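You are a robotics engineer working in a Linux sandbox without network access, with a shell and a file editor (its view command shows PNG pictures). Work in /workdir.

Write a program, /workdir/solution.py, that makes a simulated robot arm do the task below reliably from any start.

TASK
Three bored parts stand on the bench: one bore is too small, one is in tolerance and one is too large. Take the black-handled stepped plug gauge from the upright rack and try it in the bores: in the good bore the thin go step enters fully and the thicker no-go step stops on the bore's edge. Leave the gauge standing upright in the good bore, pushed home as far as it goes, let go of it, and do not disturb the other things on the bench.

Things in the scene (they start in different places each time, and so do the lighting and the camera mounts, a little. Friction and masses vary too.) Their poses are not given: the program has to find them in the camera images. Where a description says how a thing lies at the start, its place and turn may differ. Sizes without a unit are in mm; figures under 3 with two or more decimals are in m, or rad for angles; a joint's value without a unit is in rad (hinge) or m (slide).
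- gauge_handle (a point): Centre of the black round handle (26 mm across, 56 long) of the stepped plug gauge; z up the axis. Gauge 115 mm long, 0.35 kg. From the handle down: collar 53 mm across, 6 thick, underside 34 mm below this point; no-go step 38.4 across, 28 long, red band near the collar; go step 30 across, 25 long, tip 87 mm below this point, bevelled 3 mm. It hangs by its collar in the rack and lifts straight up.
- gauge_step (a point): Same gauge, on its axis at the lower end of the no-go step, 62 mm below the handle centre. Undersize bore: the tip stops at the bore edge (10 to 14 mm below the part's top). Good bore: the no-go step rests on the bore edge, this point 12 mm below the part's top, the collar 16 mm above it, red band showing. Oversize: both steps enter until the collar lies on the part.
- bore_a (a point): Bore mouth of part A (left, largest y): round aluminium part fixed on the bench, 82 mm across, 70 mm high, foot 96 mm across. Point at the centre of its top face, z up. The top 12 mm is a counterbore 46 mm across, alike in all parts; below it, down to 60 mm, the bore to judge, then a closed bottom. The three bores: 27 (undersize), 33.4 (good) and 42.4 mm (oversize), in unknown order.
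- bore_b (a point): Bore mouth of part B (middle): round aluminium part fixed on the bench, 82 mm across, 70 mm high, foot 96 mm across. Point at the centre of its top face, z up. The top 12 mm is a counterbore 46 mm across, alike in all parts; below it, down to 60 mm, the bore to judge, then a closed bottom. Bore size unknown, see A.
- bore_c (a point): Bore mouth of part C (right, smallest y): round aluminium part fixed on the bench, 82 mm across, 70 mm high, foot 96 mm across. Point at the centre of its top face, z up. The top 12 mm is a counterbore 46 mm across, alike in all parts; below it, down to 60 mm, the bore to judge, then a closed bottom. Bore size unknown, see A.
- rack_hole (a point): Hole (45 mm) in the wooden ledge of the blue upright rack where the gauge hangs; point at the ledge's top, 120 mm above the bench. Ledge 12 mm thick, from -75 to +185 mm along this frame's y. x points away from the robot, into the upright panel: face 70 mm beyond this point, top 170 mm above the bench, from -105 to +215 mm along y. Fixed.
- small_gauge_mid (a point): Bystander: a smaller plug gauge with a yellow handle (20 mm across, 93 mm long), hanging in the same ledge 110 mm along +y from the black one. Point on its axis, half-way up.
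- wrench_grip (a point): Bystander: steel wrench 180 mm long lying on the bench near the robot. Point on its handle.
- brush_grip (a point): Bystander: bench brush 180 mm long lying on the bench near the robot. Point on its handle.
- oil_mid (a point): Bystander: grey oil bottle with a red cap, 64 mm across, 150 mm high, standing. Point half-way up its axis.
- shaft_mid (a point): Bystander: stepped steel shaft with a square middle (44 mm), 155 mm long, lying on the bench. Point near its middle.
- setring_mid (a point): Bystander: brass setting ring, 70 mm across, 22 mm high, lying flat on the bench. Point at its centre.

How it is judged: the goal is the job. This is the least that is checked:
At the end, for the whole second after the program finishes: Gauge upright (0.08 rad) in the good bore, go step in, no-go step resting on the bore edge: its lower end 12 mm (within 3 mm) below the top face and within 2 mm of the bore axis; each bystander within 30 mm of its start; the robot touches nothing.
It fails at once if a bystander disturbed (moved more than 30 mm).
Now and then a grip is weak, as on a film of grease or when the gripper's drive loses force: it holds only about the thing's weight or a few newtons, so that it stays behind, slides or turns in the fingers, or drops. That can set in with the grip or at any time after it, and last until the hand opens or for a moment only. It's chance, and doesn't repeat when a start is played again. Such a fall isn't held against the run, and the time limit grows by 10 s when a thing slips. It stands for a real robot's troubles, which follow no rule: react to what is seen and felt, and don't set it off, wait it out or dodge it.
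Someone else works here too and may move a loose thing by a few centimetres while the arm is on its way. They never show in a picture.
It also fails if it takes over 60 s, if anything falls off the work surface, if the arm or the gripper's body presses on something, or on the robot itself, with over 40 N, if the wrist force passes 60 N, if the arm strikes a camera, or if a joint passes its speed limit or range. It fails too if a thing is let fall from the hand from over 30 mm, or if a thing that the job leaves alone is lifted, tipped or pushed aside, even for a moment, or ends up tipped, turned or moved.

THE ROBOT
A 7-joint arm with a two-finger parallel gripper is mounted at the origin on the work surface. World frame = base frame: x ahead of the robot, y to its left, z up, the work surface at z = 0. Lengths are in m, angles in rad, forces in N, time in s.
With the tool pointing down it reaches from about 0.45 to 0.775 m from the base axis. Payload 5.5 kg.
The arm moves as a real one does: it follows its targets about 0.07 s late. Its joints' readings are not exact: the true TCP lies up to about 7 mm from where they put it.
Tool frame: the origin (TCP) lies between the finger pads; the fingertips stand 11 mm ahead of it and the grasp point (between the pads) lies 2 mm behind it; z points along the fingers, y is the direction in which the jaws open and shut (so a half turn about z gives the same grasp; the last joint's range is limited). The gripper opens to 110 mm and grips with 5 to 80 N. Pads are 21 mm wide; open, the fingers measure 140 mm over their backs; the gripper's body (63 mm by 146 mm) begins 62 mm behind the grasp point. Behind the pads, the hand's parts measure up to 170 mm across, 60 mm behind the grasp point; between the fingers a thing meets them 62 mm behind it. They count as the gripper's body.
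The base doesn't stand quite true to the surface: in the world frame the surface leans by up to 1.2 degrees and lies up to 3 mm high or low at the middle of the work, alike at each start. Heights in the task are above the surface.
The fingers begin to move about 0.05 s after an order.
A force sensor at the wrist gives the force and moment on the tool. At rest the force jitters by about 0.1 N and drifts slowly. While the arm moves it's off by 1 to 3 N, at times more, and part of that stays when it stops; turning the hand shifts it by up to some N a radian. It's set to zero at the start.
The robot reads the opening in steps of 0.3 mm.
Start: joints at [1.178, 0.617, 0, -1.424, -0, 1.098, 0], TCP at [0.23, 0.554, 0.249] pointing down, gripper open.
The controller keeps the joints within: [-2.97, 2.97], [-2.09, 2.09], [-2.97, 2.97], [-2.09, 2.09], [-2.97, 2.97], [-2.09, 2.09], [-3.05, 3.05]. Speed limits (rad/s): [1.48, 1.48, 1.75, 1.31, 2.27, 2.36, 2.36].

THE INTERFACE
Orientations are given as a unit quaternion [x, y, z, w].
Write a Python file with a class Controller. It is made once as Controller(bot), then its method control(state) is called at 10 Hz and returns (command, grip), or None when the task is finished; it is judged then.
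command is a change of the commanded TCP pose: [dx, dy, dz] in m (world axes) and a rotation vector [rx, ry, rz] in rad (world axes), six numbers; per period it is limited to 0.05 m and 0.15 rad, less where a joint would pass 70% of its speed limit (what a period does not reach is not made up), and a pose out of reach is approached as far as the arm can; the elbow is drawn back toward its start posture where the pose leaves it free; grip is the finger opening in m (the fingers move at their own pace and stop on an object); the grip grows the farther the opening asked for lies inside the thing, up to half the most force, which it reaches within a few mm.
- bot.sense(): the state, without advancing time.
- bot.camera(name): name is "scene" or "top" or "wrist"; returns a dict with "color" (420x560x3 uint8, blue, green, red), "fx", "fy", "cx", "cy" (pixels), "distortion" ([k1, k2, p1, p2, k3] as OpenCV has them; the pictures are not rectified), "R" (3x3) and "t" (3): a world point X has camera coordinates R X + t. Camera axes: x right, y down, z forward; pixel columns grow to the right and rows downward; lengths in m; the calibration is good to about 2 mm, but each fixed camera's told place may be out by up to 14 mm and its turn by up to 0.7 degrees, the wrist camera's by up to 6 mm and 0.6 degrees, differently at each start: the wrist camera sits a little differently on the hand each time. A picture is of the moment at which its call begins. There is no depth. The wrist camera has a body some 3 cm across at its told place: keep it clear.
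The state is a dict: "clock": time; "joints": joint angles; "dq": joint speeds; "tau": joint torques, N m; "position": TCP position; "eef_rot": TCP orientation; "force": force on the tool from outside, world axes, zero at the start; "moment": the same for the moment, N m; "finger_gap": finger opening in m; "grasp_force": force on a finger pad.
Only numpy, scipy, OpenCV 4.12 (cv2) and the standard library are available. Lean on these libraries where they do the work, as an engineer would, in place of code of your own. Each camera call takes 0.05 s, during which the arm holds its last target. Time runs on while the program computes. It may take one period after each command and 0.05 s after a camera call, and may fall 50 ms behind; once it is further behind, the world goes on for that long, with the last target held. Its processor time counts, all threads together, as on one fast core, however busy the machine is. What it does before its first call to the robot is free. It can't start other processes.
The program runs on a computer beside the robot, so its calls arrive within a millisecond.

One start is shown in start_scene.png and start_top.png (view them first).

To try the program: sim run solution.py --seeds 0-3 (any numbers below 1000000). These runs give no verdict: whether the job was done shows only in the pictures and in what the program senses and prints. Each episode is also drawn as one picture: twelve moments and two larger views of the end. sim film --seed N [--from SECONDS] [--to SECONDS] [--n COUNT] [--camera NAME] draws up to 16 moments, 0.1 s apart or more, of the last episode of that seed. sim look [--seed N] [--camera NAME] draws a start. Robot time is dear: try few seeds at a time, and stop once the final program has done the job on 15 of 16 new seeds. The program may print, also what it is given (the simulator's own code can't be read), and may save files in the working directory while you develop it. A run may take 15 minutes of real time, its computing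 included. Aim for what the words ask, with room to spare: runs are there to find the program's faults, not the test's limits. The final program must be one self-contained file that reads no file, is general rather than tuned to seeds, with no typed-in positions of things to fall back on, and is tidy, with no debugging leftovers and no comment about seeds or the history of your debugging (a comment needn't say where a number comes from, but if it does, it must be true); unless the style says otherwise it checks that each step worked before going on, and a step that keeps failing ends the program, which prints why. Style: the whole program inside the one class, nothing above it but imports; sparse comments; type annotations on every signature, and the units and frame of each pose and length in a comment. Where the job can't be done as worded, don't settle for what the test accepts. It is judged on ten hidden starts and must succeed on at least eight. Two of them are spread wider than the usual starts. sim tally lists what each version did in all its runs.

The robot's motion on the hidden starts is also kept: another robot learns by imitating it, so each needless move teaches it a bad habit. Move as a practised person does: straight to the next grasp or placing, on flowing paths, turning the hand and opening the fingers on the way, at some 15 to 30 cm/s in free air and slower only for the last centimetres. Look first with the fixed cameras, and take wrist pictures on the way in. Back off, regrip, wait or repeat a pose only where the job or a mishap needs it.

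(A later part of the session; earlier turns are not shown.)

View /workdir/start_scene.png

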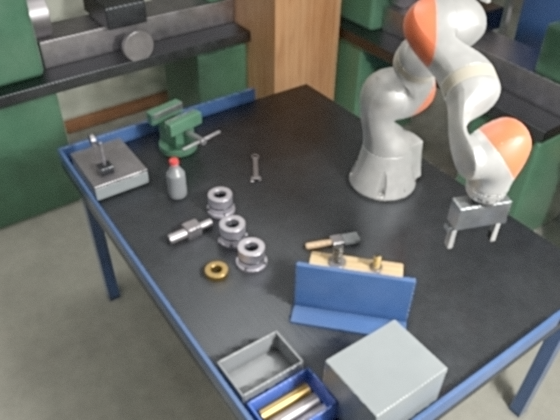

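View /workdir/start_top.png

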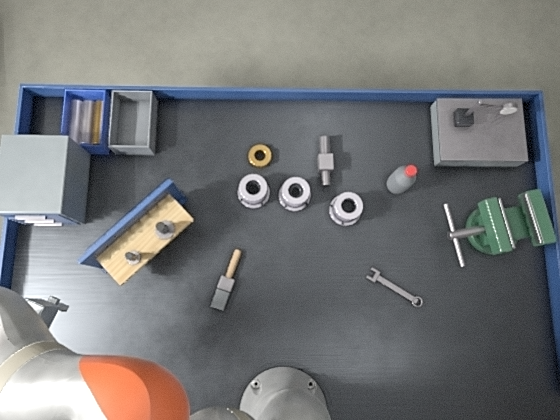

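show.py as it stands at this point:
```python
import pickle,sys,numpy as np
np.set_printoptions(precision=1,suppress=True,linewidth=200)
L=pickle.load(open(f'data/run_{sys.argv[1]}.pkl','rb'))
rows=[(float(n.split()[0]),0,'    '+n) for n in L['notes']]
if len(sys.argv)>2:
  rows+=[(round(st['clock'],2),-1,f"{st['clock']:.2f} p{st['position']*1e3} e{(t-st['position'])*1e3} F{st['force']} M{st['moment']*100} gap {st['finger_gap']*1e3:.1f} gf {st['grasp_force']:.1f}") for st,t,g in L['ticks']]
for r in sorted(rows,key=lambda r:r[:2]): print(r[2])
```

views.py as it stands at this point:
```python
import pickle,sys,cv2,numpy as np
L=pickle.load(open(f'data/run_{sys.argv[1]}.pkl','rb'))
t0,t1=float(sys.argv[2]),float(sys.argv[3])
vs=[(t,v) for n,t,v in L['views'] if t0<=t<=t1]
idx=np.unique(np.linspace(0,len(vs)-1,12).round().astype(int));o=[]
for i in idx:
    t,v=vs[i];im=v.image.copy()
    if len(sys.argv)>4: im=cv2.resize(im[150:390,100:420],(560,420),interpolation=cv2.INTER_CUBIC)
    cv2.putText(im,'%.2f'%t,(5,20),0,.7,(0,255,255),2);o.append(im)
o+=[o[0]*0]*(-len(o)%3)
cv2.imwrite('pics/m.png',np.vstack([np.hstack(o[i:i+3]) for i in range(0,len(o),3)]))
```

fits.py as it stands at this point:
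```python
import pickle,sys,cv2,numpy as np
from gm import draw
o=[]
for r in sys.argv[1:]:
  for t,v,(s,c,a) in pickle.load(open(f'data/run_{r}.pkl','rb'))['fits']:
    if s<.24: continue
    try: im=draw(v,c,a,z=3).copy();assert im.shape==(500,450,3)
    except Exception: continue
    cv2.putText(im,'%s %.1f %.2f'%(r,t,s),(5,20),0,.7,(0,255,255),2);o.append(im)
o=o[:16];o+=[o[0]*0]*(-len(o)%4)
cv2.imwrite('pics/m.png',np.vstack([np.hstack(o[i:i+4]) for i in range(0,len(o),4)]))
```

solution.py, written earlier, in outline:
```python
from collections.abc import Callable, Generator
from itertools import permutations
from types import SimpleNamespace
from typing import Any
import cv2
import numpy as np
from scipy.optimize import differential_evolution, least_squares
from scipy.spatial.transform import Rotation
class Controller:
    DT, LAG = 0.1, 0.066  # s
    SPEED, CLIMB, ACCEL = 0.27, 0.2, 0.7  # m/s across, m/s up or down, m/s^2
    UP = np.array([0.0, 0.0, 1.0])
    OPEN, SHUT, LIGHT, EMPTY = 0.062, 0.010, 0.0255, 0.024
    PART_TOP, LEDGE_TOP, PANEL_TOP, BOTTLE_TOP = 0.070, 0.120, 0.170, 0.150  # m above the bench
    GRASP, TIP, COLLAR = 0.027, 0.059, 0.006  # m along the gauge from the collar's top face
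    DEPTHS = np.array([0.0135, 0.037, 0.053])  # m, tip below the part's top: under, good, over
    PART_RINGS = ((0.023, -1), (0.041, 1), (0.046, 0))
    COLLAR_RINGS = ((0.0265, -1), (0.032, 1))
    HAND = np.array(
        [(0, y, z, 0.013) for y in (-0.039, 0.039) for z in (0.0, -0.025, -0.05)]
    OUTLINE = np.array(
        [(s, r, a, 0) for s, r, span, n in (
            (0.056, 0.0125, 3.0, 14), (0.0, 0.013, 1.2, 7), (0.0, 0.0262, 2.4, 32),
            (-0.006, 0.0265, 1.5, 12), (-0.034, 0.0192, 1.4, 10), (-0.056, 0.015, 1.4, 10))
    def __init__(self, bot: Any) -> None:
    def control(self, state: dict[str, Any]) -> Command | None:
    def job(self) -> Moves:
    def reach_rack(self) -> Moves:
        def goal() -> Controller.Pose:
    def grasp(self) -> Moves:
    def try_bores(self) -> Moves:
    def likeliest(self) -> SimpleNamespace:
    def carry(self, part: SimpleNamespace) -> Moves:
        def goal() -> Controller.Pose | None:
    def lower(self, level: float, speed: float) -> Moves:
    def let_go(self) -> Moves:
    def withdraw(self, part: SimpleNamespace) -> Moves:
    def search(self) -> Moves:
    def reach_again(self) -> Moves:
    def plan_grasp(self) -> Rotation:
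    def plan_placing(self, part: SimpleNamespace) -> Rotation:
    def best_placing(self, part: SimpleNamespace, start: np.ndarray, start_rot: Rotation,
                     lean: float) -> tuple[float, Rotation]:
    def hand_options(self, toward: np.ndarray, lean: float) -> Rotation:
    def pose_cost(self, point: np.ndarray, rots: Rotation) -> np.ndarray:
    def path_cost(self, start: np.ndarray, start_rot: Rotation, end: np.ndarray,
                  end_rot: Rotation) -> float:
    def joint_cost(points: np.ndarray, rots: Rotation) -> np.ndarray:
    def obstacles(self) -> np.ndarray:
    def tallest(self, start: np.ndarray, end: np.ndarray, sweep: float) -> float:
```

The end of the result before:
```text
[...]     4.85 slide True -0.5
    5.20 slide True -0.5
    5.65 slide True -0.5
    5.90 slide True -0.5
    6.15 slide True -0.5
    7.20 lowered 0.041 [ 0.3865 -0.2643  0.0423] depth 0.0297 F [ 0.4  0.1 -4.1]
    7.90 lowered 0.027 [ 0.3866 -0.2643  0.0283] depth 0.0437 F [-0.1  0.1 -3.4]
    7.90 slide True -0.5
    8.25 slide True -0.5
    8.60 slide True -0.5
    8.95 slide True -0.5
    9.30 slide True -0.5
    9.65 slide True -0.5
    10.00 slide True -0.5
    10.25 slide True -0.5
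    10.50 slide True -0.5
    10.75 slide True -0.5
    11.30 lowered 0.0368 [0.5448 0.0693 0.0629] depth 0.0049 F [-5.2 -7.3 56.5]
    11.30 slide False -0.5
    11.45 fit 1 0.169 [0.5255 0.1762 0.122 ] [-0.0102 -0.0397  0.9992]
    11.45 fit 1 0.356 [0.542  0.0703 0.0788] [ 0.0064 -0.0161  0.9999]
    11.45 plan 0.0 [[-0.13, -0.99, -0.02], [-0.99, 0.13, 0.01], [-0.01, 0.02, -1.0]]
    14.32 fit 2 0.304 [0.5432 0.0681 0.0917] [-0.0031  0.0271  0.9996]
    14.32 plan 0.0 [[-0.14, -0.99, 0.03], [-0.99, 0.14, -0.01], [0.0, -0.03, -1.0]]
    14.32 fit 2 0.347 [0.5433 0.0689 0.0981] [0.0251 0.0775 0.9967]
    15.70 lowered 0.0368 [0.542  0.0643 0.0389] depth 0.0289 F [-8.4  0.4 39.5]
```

```bash
cd /workdir; python show.py c83079 1 | awk '$1>9.5 && $1<11.5 || $1>14.2' | cut -c1-150; echo; python show.py c96067 | awk '$1>7.9||$1==0'; echo;  python show.py c11217 1 | awk '$1>4'| cut -c1-150; python views.py c83079 9.6 16; cp pics/m.png pics/m2.png; python views.py c96067 7.9 12; cp pics/m.png pics/m3.png; python fits.py c11217 c83079
```

View /workdir/pics/m2.png

View /workdir/pics/m3.png

```text
9.55 p[477.2 -71.9 225.3] e[19.1 41.1  0.1] F[-1.7  0.7 -7.5] M[-3.2 -2.9  0.4] gap 25.5 gf 40.0
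9.65 p[488.7 -47.4 225.4] e[19.3 40.9 -1.8] F[-1.1  0.  -4.5] M[-2.2 -3.2 -0.4] gap 25.5 gf 40.0
    9.65 slide True -0.5
    9.65 see A [0.5452 0.0714 0.0689] -> [0.5452 0.0714 0.0691]
9.80 p[500.5 -22.3 224.6] e[19.1 40.2 -1.1] F[-2.1 -4.2 -4.1] M[-37.   10.1  -0.6] gap 25.5 gf 40.0
9.90 p[511.9   1.3 223.5] e[17.8 37.6  0. ] F[-0.2  0.8 -4.1] M[-2.7 -2.9  0.6] gap 25.5 gf 40.0
10.00 p[522.9  24.6 223.4] e[14.2 30.2 -6.9] F[ 0.9  0.3 -3.6] M[ 3.  -5.1  0.5] gap 25.5 gf 40.0
    10.00 slide True -0.5
    10.00 see A [0.5444 0.0711 0.0684] -> [0.5451 0.0717 0.0694]
10.15 p[532.4  44.5 220.9] e[  9.8  21.3 -18.4] F[ 0.  -1.5 -3.9] M[-23.3   4.5   0.4] gap 25.5 gf 40.0
10.25 p[538.9  58.3 211.8] e[  5.6  12.7 -26.9] F[-0.2  2.2 -2.9] M[ 6.6 -6.5  0.5] gap 25.5 gf 40.0
    10.25 slide True -0.5
    10.25 see A [0.5439 0.071  0.0676] -> [0.5446 0.071  0.0692]
10.40 p[543.3  67.7 196.1] e[  1.3   3.3 -24.9] F[ 0.4 -0.1 -1. ] M[-6.3 -4.6  0.3] gap 25.5 gf 40.0
10.50 p[544.4  70.9 180.3] e[ -0.4  -0.6 -17.6] F[-0.2  1.1 -4.6] M[ 7.2 -3.1 -0.2] gap 25.5 gf 40.0
    10.50 slide True -0.5
    10.50 see A [0.5436 0.0703 0.0665] -> [0.5441 0.0703 0.0685]
10.65 p[544.3  70.8 167.9] e[-0.2 -0.5 -6.9] F[-0.3 -0.3 -2.1] M[-0.2 -5.3  1.2] gap 25.5 gf 40.0
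10.75 p[543.8  70.3 162.2] e[-0.  -0.1 -1.9] F[-0.4 -0.3 -4.2] M[-3.7  0.9  0.7] gap 25.5 gf 40.0
    10.75 slide True -0.5
    10.75 see A [0.5434 0.0701 0.0664] -> [0.5438 0.0702 0.0678]
10.90 p[543.8  70.2 160.6] e[-0.  -0.1 -4.8] F[-0.1  0.2 -3.3] M[-1.3 -1.7  0.6] gap 25.5 gf 40.0
11.00 p[543.8  70.2 158.6] e[ 0.   0.  -7.3] F[-0.5 -0.2 -3. ] M[-2.2 -2.7 -0.1] gap 25.5 gf 21.7
11.10 p[543.7  70.2 154.2] e[ 0.1  0.  -7.4] F[-1.  -0.4 -4.1] M[-1.8 -1.6  0.4] gap 25.8 gf 10.9
11.20 p[544.   69.8 150.2] e[-0.5 -0.4 -3.4] F[ -4.9 -13.2  34.1] M[-195.9   99.3    9.7] gap 25.8 gf 27.2
11.30 p[544.6  69.3 148.3] e[-1.1  0.1 -1.6] F[-5.2 -7.3 56.5] M[-46.7 109.3   4.4] gap 26.4 gf 38.9
    11.30 lowered 0.0368 [0.5448 0.0693 0.0629] depth 0.0049 F [-5.2 -7.3 56.5]
    11.30 slide False -0.5
11.45 p[544.   69.4 147.5] e[-0.5  0.   6.3] F[-1.2 -0.3 -0.2] M[-1.5  4.8  0. ] gap 35.6 gf 0.0
    11.45 see B [ 0.5242 -0.087   0.0709] -> [ 0.5242 -0.087   0.0709]
    11.45 fit 1 0.169 [0.5255 0.1762 0.122 ] [-0.0102 -0.0397  0.9992]
    11.45 fit 1 0.356 [0.542  0.0703 0.0788] [ 0.0064 -0.0161  0.9999]
    11.45 plan 0.0 [[-0.13, -0.99, -0.02], [-0.99, 0.13, 0.01], [-0.01, 0.02, -1.0]]
14.22 p[542.   69.8 163.1] e[ 0.2  0.  -2.2] F[ 0.4  0.6 -0.6] M[-3.8 -1.6 -0.5] gap 62.0 gf 0.0
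14.32 p[542.1  69.8 160.8] e[ 1.9  1.1 -7. ] F[-0.2  0.4 -0.1] M[-3.8 -2.3 -0.7] gap 62.0 gf 0.0
    14.32 fit 2 0.304 [0.5432 0.0681 0.0917] [-0.0031  0.0271  0.9996]
    14.32 plan 0.0 [[-0.14, -0.99, 0.03], [-0.99, 0.14, -0.01], [0.0, -0.03, -1.0]]
    14.32 fit 2 0.347 [0.5433 0.0689 0.0981] [0.0251 0.0775 0.9967]
14.95 p[543.   70.  158.4] e[  1.    1.  -12.5] F[0.5 0.1 2.2] M[-4.9 -1.  -0.4] gap 62.0 gf 0.0
15.05 p[543.9  70.7 151.1] e[  0.    0.3 -13.3] F[ 1.1 -0.1 -0. ] M[ 0.8 -3.7 -0.5] gap 62.0 gf 0.0
15.15 p[544.   71.1 143.3] e[ -0.1  -0.1 -13.4] F[-0.   0.3  0.3] M[10.6 -4.7 -0.4] gap 62.0 gf 0.0
15.25 p[544.   71.2 135.2] e[ -0.   -0.3 -10.2] F[-0.   0.4  0.5] M[12.4 -4.5 -0.6] gap 62.0 gf 0.0
15.35 p[543.9  71.1 128.3] e[ 0.1 -0.1 -3.3] F[-0.4  0.6 -0. ] M[10.7 -4.4 -0.1] gap 62.0 gf 0.0
15.45 p[543.8  71.  125.1] e[ 0.1 -0.  -0.1] F[ 0.  -0.2 -0.3] M[11.5 -4.  -0.4] gap 52.8 gf 0.0
15.55 p[544.  71. 125.] e[-0.  -0.  -2.5] F[-0.4 -0.   0.6] M[ 7.  -9.3  0.5] gap 25.5 gf 39.9
15.70 p[544.1  71.  124.6] e[-0.1 -0.1 -2.1] F[-8.4  0.4 39.5] M[-42.6 165.9 -15. ] gap 25.5 gf 21.9
    15.70 lowered 0.0368 [0.542  0.0643 0.0389] depth 0.0289 F [-8.4  0.4 39.5]
    15.70 slide True 0.0

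    0.00 survey [([0.488, 0.158, 0.07], 'O'), ([0.454, -0.006, 0.07], 'G'), ([0.54, -0.152, 0.07], 'U')] [0.6282 0.2182 0.126 ] [ 0.6575 -0.3497  0.15  ]
    7.97 lowered 0.0391 [ 0.5536 -0.1741  0.0548] depth 0.0153 F [-1.1 -1.8 24.9]
    7.97 slide True -9.5
    8.32 slide True -9.5
    8.68 slide True -9.5
    8.93 slide True -9.5
    9.18 slide True -9.5

Traceback (most recent call last):
  File "/workdir/show.py", line 3, in <module>
    L=pickle.load(open(f'data/run_{sys.argv[1]}.pkl','rb'))
                  ~~~~^^^^^^^^^^^^^^^^^^^^^^^^^^^^^^^^^^^^
FileNotFoundError: [Errno 2] No such file or directory: 'data/run_c11217.pkl'
Traceback (most recent call last):
  File "/workdir/fits.py", line 5, in <module>
    for t,v,(s,c,a) in pickle.load(open(f'data/run_{r}.pkl','rb'))['fits']:
                                   ~~~~^^^^^^^^^^^^^^^^^^^^^^^^^^
FileNotFoundError: [Errno 2] No such file or directory: 'data/run_c11217.pkl'
```

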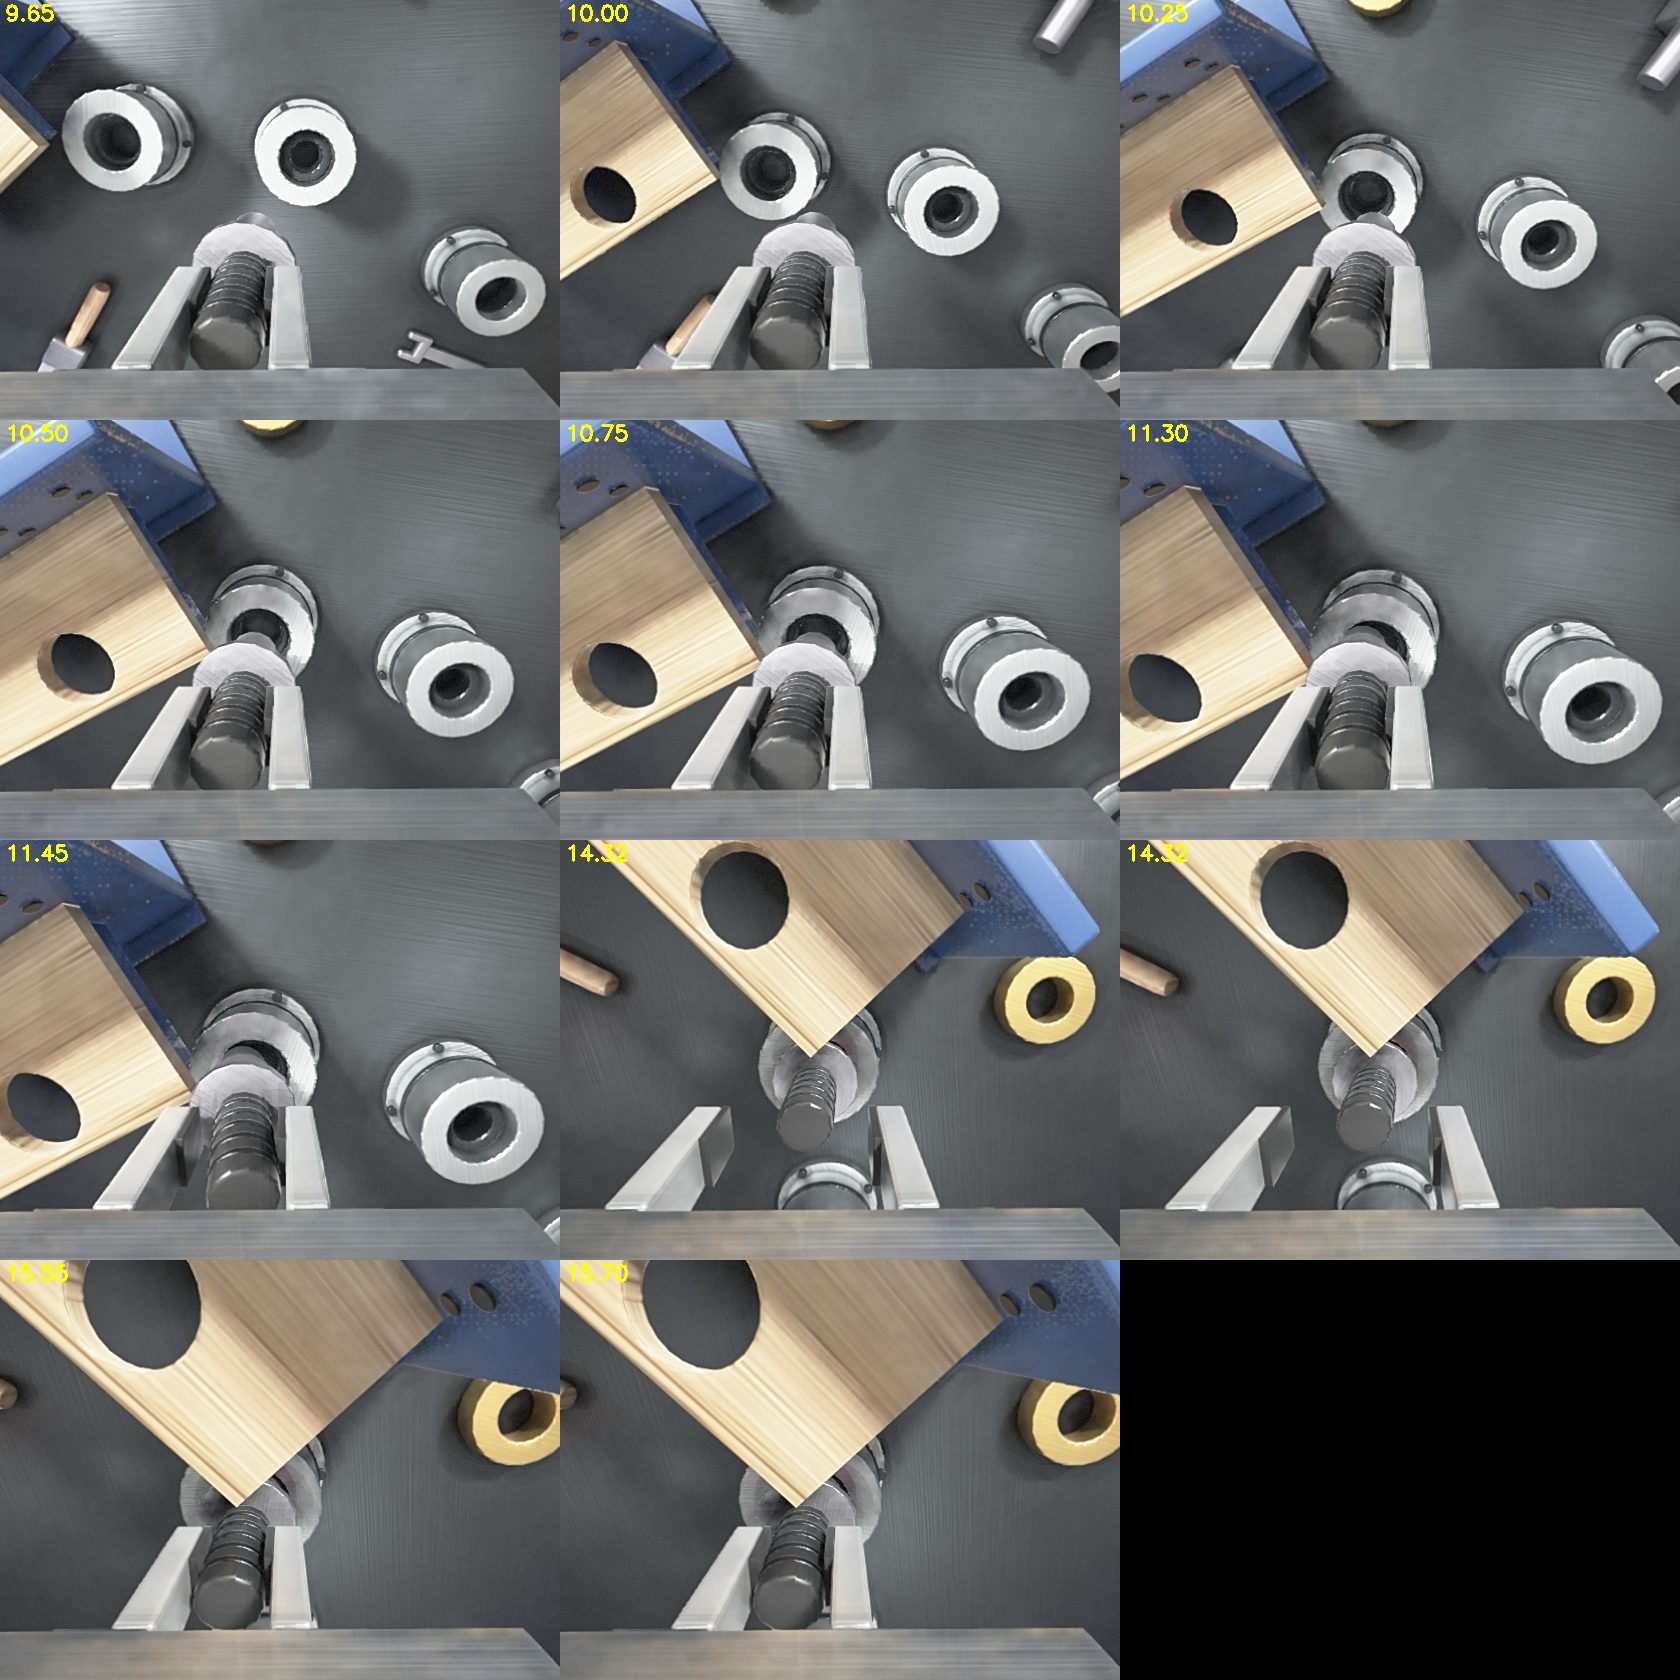

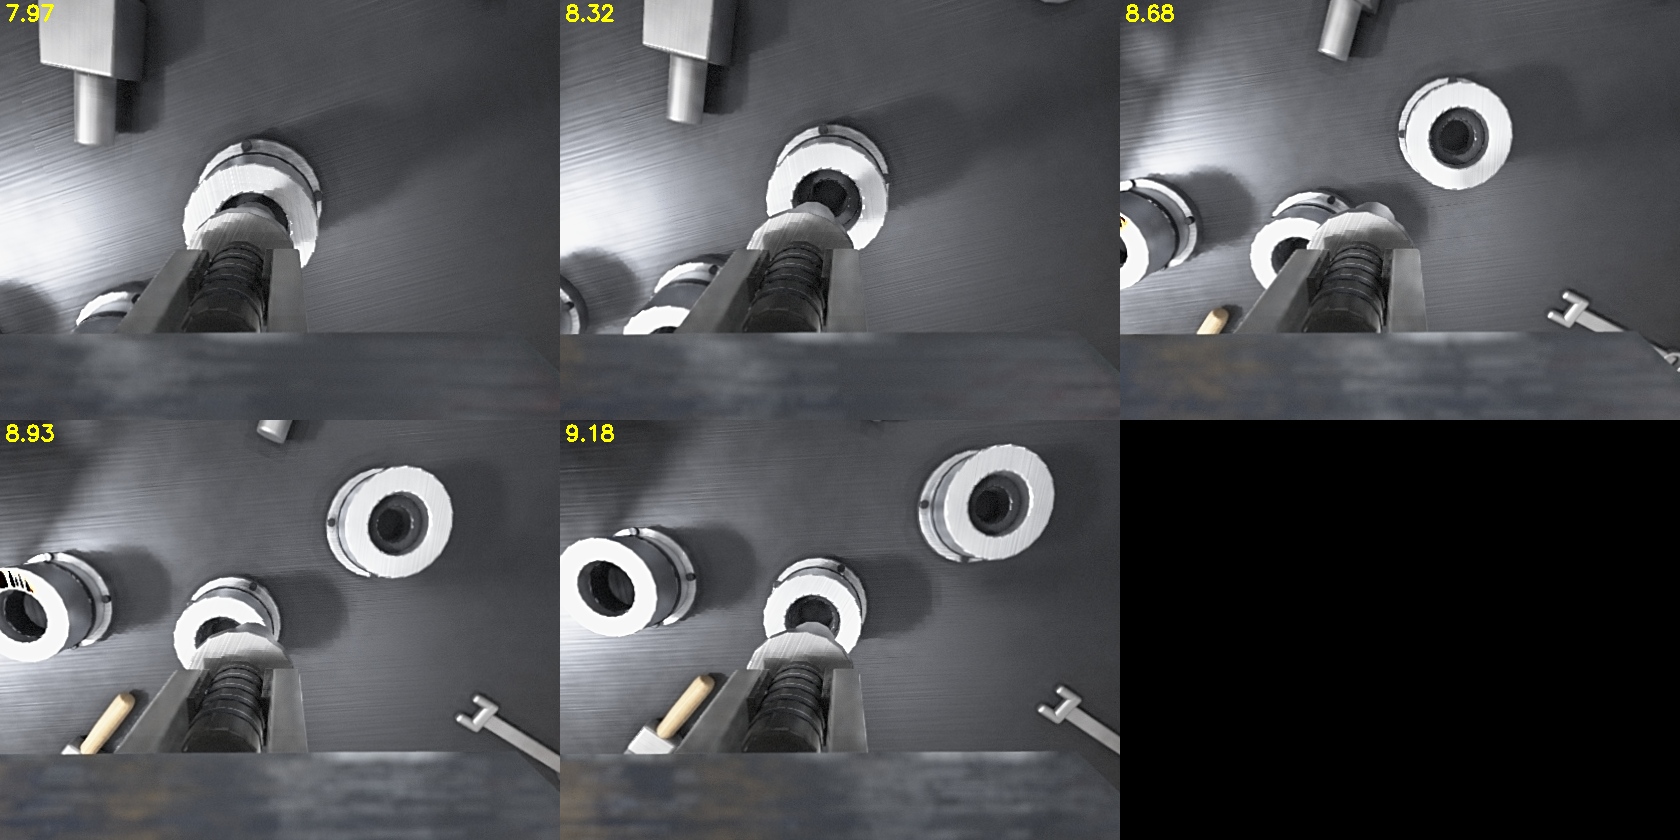

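```bash
cd /workdir; mkdir -p looks; time (for s in $(seq 100 219); do p=$(sim look --seed $s --camera top | awk '{print $2}'); mv $p looks/$s.png; done); ls looks | wc -l
cat > lay.py <<'E'
import pickle,glob,numpy as np,cv2,copy
from solution import Controller as C
np.set_printoptions(precision=0,suppress=True,linewidth=220)
d=pickle.load(open(sorted(glob.glob('data/start_*'))[0],'rb'))
class B:
    def sense(s): return d['st']
    def camera(s,n): return {**d['top'],'color':s.im}
rows=[]
for f in sorted(glob.glob('looks/*')):
    b=B();b.im=cv2.imread(f);c=C(b)
    try: c.survey()
    except RuntimeError as e: print(f,e);continue
    v=c.look('top');sh=sorted(c.shoulder(v,p.at) for p in c.parts)
    q=np.array([c.rack_axes@(p.at-c.rack.at)[:2] for p in c.parts])
    D=np.linalg.norm(np.maximum(np.abs(q-[.019,.055])-[.051,.13],0),axis=1);i=D.argmin()
    rows.append((D[i]*1e3,f,q[i]*1e3,'UGO'[c.parts[i].votes.argmax()],np.array(sh),min(np.hypot(*p.at[:2]) for p in c.parts),max(np.hypot(*p.at[:2]) for p in c.parts),c.bottle.at[0]))
rows.sort(key=lambda r:r[0])
for r in rows[:25]: print(round(r[0]),*r[1:5])
print('min sep',sorted((round(np.diff(r[4]).min()),r[1]) for r in rows)[:10]); print(min(r[5] for r in rows),max(r[6] for r in rows),sum(r[7]>5 for r in rows))
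E
python lay.py
python - <<'E'
import pickle,numpy as np,cv2
from solution import Controller as C
o=[]
for r in ('c83079','c96067','a07851'):
    L=pickle.load(open(f'data/run_{r}.pkl','rb'));c=C(None);v=L['views'][0][2];c.look=lambda n:v;c.survey()
    W=[v for n,t,v in L['views'] if n=='wrist' and v.gap>.05][1:4]
    for v in W: v.velocity=v.spin=np.zeros(3);c.see_racked_collar(v)
    im=c.plan_view(W[-1],c.rack.at-[0,0,.006],300,.0005)
    P=np.array([(-.032,-.075),(.07,-.075),(.07,.185),(-.032,.185)])@c.rack_axes/.0005+300
    cv2.polylines(im,[P.astype(np.int32)],True,(0,0,255));o.append(im)
cv2.imwrite('pics/m.png',np.hstack(o))
E
```

View /workdir/pics/m.png

```text
120
looks/138.png the top camera does not see the rack's ledge
looks/204.png the top camera does not see the rack's ledge
33 looks/152.png [ -24. -108.] G [-28.  44.  70.]
51 looks/190.png [-83. -38.] G [-25.   6.  22.]
51 looks/200.png [ -65. -115.] O [-39.  11.  78.]
53 looks/127.png [-85. -42.] U [-18.  13.  17.]
54 looks/118.png [ -49. -127.] O [-31.  26.  83.]
60 looks/176.png [-92.  55.] G [-18.  13.  44.]
65 looks/129.png [ -38. -139.] U [-24.  15.  68.]
66 looks/183.png [-98. -52.] O [-27.  10.  67.]
67 looks/214.png [ -91. -107.] G [-23.   6.  52.]
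67 looks/199.png [ -55. -138.] U [-23.  15.  28.]
69 looks/165.png [-101.  -12.] G [-23.   5.  49.]
73 looks/209.png [-104.  -87.] U [-33.  -6.  15.]
73 looks/124.png [ -11. -148.] G [-12.  10.  67.]
75 looks/175.png [ -76. -136.] O [-31.  30.  65.]
75 looks/158.png [-101. -104.] O [-18.   7.  69.]
76 looks/157.png [-108.   69.] G [-37.  78.  93.]
77 looks/150.png [ -75. -138.] O [-26.  22.  93.]
87 looks/156.png [-119.  -31.] O [-30.  12.  71.]
87 looks/145.png [ -73. -152.] O [-28.  17.  75.]
87 looks/153.png [ -84. -146.] G [-17.   9.  55.]
92 looks/185.png [-124.  -83.] O [-20.  11.  66.]
94 looks/196.png [-126.  -11.] U [-8. 20. 38.]
95 looks/216.png [ -97. -145.] U [-14.  21.  50.]
96 looks/135.png [-116. -121.] U [-28.  29.  34.]
97 looks/140.png [-129.  -58.] G [-26.   0.  64.]
min sep [(1, 'looks/169.png'), (4, 'looks/127.png'), (4, 'looks/211.png'), (5, 'looks/135.png'), (9, 'looks/117.png'), (9, 'looks/217.png'), (10, 'looks/186.png'), (11, 'looks/151.png'), (11, 'looks/215.png'), (12, 'looks/114.png')]
0.41616342943608103 0.7406510649421899 0

real	3m16.053s
user	0m3.256s
sys	0m0.824s
```

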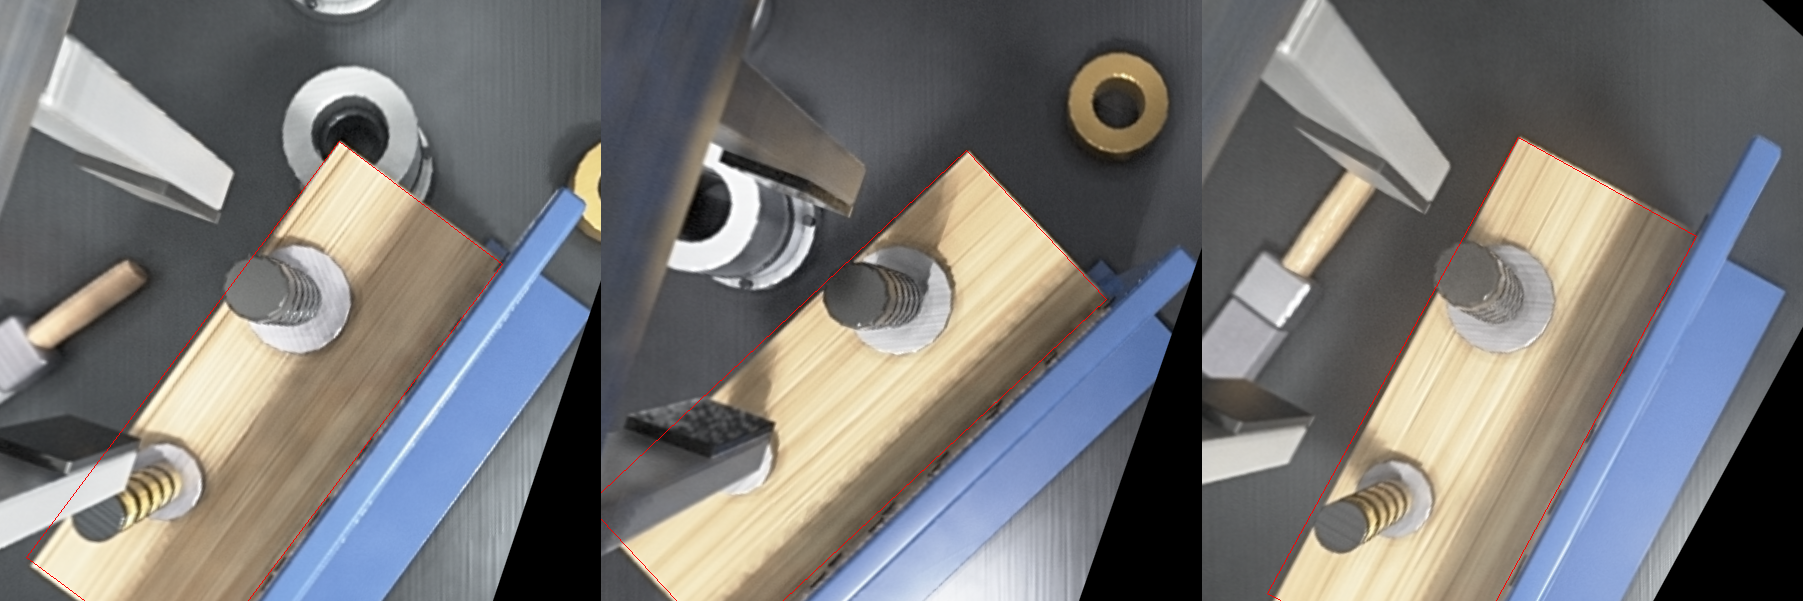

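```bash
cd /workdir; sim film --seed 17 --from 4.1 --to 8.5 --n 12 --camera wrist; python - <<'E'
import cv2,numpy as np
o=[]
for s in (138,204):
    im=cv2.imread(f'looks/{s}.png');hsv=cv2.cvtColor(cv2.GaussianBlur(im,(0,0),1),cv2.COLOR_BGR2HSV)
    m=cv2.inRange(hsv,(11,40,70),(35,170,255));o.append(np.vstack([im,cv2.cvtColor(m,8),cv2.cvtColor(hsv[...,1],8)]))
o.append(np.vstack([cv2.resize(cv2.imread(f'looks/{s}.png')[140:290,200:400],(560,420),interpolation=cv2.INTER_CUBIC) for s in(169,127,211)]))
cv2.imwrite('pics/m.png',np.hstack(o))
E
```

View /workdir/pics/m.png

```text
picture: /workdir/pics/part_2_17.png
```

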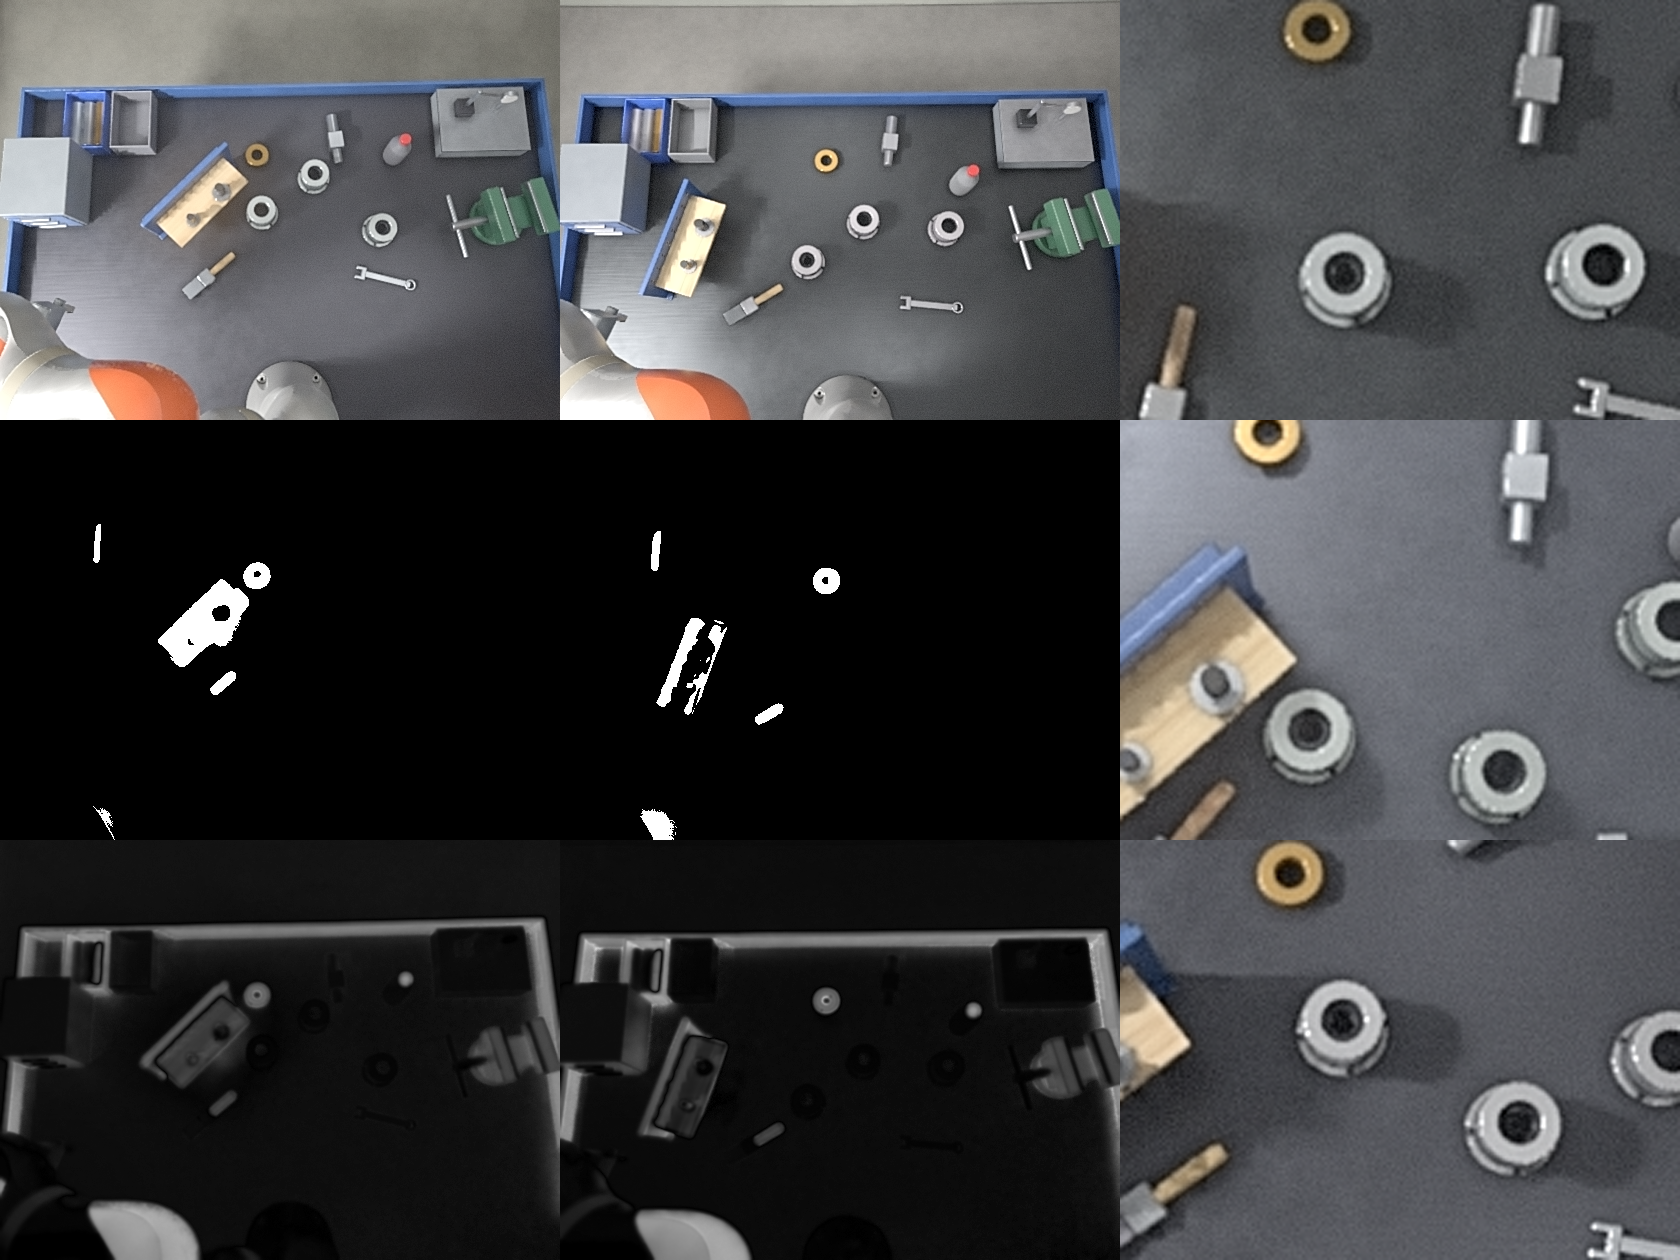

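View /workdir/pics/part_2_17.png

```bash
cd /workdir; cat > lay2.py <<'E'
exec(open('lay.py').read().split('rows=[]')[0])
np.set_printoptions(precision=1)
S={t:[] for t in(14,18,22,26)};F=[]
for f in sorted(glob.glob('looks/*')):
    b=B();b.im=cv2.imread(f);c=C(b);v=c.look('top')
    try: c.survey()
    except RuntimeError: pass
    bl,g,r=cv2.split(cv2.GaussianBlur(c.plan_view(v,np.array([.65,0,.12]),300,.002),(0,0),1).astype(np.float32))
    for t in S:
        wood=((g-bl>t)&(r>g-8)&(r-g<1.5*(g-bl))).astype(np.uint8)
        cv2.fillPoly(wood, cv2.findContours(wood, cv2.RETR_EXTERNAL, cv2.CHAIN_APPROX_SIMPLE)[0], 1)
        wood = cv2.morphologyEx(wood, cv2.MORPH_OPEN, cv2.getStructuringElement(cv2.MORPH_ELLIPSE, (15, 15)))
        cs=cv2.findContours(wood, cv2.RETR_EXTERNAL, cv2.CHAIN_APPROX_SIMPLE)[0]
        S[t].append(np.sort(cv2.minAreaRect(max(cs,key=cv2.contourArea))[1])*2 if cs else np.zeros(2))
    w=c.whiteness(v.image);row=[]
    for p in c.parts:
        at=c.fit_rims(v,w,p.at,((.023,1),(.041,-1)));at=p.at if at is None else at
        far=np.arctan2(*(at-v.eye)[1::-1]);row.append(c.sample(v,w,at-.012*c.UP+c.spokes(far+np.linspace(-1.2,1.2,15),np.arange(.006,.0211,.001))).mean(0))
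    F.append(row)
for t in S: print(t,np.percentile(S[t],[0,2,50,98,100],axis=0).T.ravel())
F=np.array(F);np.save('F.npy',F);r=np.arange(6,22)
old=F[...,8]+F[...,10:12].mean(-1)-F[...,0]-F[...,4];o=np.argsort(-old,1)
Fs=np.take_along_axis(F,o[...,None],1);Fs=Fs-Fs[...,:5].mean(-1,keepdims=True);print(Fs.mean(0))
for name,w in dict(old={14:1,16:.5,17:.5,6:-1,10:-1},a={14:1,15:1,10:-1,11:-1},b={14:1,15:1,10:-1.3,19:-.7},c={14:2,10:-1,18:-1},d={13:1,14:1,10:-2}).items():
    x=sum(Fs[...,k-6]*u for k,u in w.items());dd=x[:,0]-x[:,1];d2=x[:,1]-x[:,2];print(name,'UG',np.sort(dd)[:6],np.median(dd),np.argsort(dd)[:6]+100,'GO',np.sort(d2)[:4],np.median(d2))
E
python lay2.py
```

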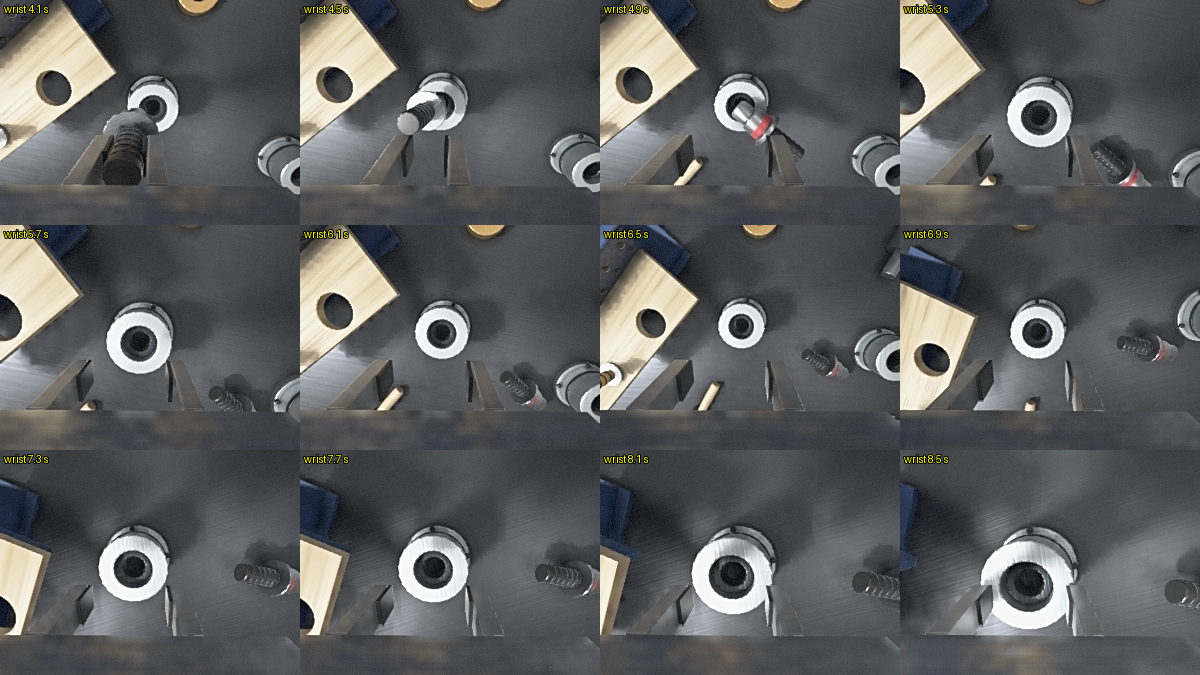

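```text
14 [ 95.6  96.8 102.5 109.1 112.3 255.4 256.3 261.8 267.3 269.1]
18 [ 88.9  90.2  99.2 106.2 109.2 172.5 205.4 259.2 264.5 266.6]
22 [ 64.   74.2  95.  102.6 105.9  66.5  79.5 255.9 261.8 264. ]
26 [ 59.4  63.4  89.   99.4 102.5  60.8  63.6 181.2 258.3 261.5]
[[ -2.2  -2.2  -1.3   0.9   4.7  10.4  17.4  24.8  31.1  35.   35.7  32.9  27.9  23.5  22.8  28.5]
 [  1.2   0.7  -0.1  -0.8  -1.1  -0.6   0.9   3.5   7.   10.8  14.   15.6  15.9  16.4  19.3  27.5]
 [  0.5   0.5   0.4  -0.2  -1.2  -2.8  -5.   -7.8 -10.8 -13.3 -15.1 -16.1 -16.  -13.8  -7.5   4.6]]
old UG [0.6 3.5 4.5 5.2 6.5 8.7] 40.432407 [169 127 211 135 204 117] GO [11.  12.1 13.5 16.6] 46.912292
a UG [-24.2 -10.8  -9.9  -2.4   0.    2.8] 33.13132 [155 204 157 137 135 215] GO [ 7.2  8.5 14.1 15.2] 37.706085
b UG [-22.7 -18.9  -5.3  -0.5  -0.2   1.2] 36.868603 [169 117 155 211 186 173] GO [-7.6 -5.7 -3.5 -1.2] 18.385754
c UG [-40.3 -38.3 -28.9 -13.3 -12.6 -12.6] 30.313288 [169 117 178 211 186 173] GO [-27.1 -24.5 -20.9 -19.4] 1.8315439
d UG [-19.   -7.7  -1.3   1.1   1.9   7.1] 33.898117 [169 117 186 155 211 173] GO [ 1.2  7.3  8.  10.4] 26.204231
```

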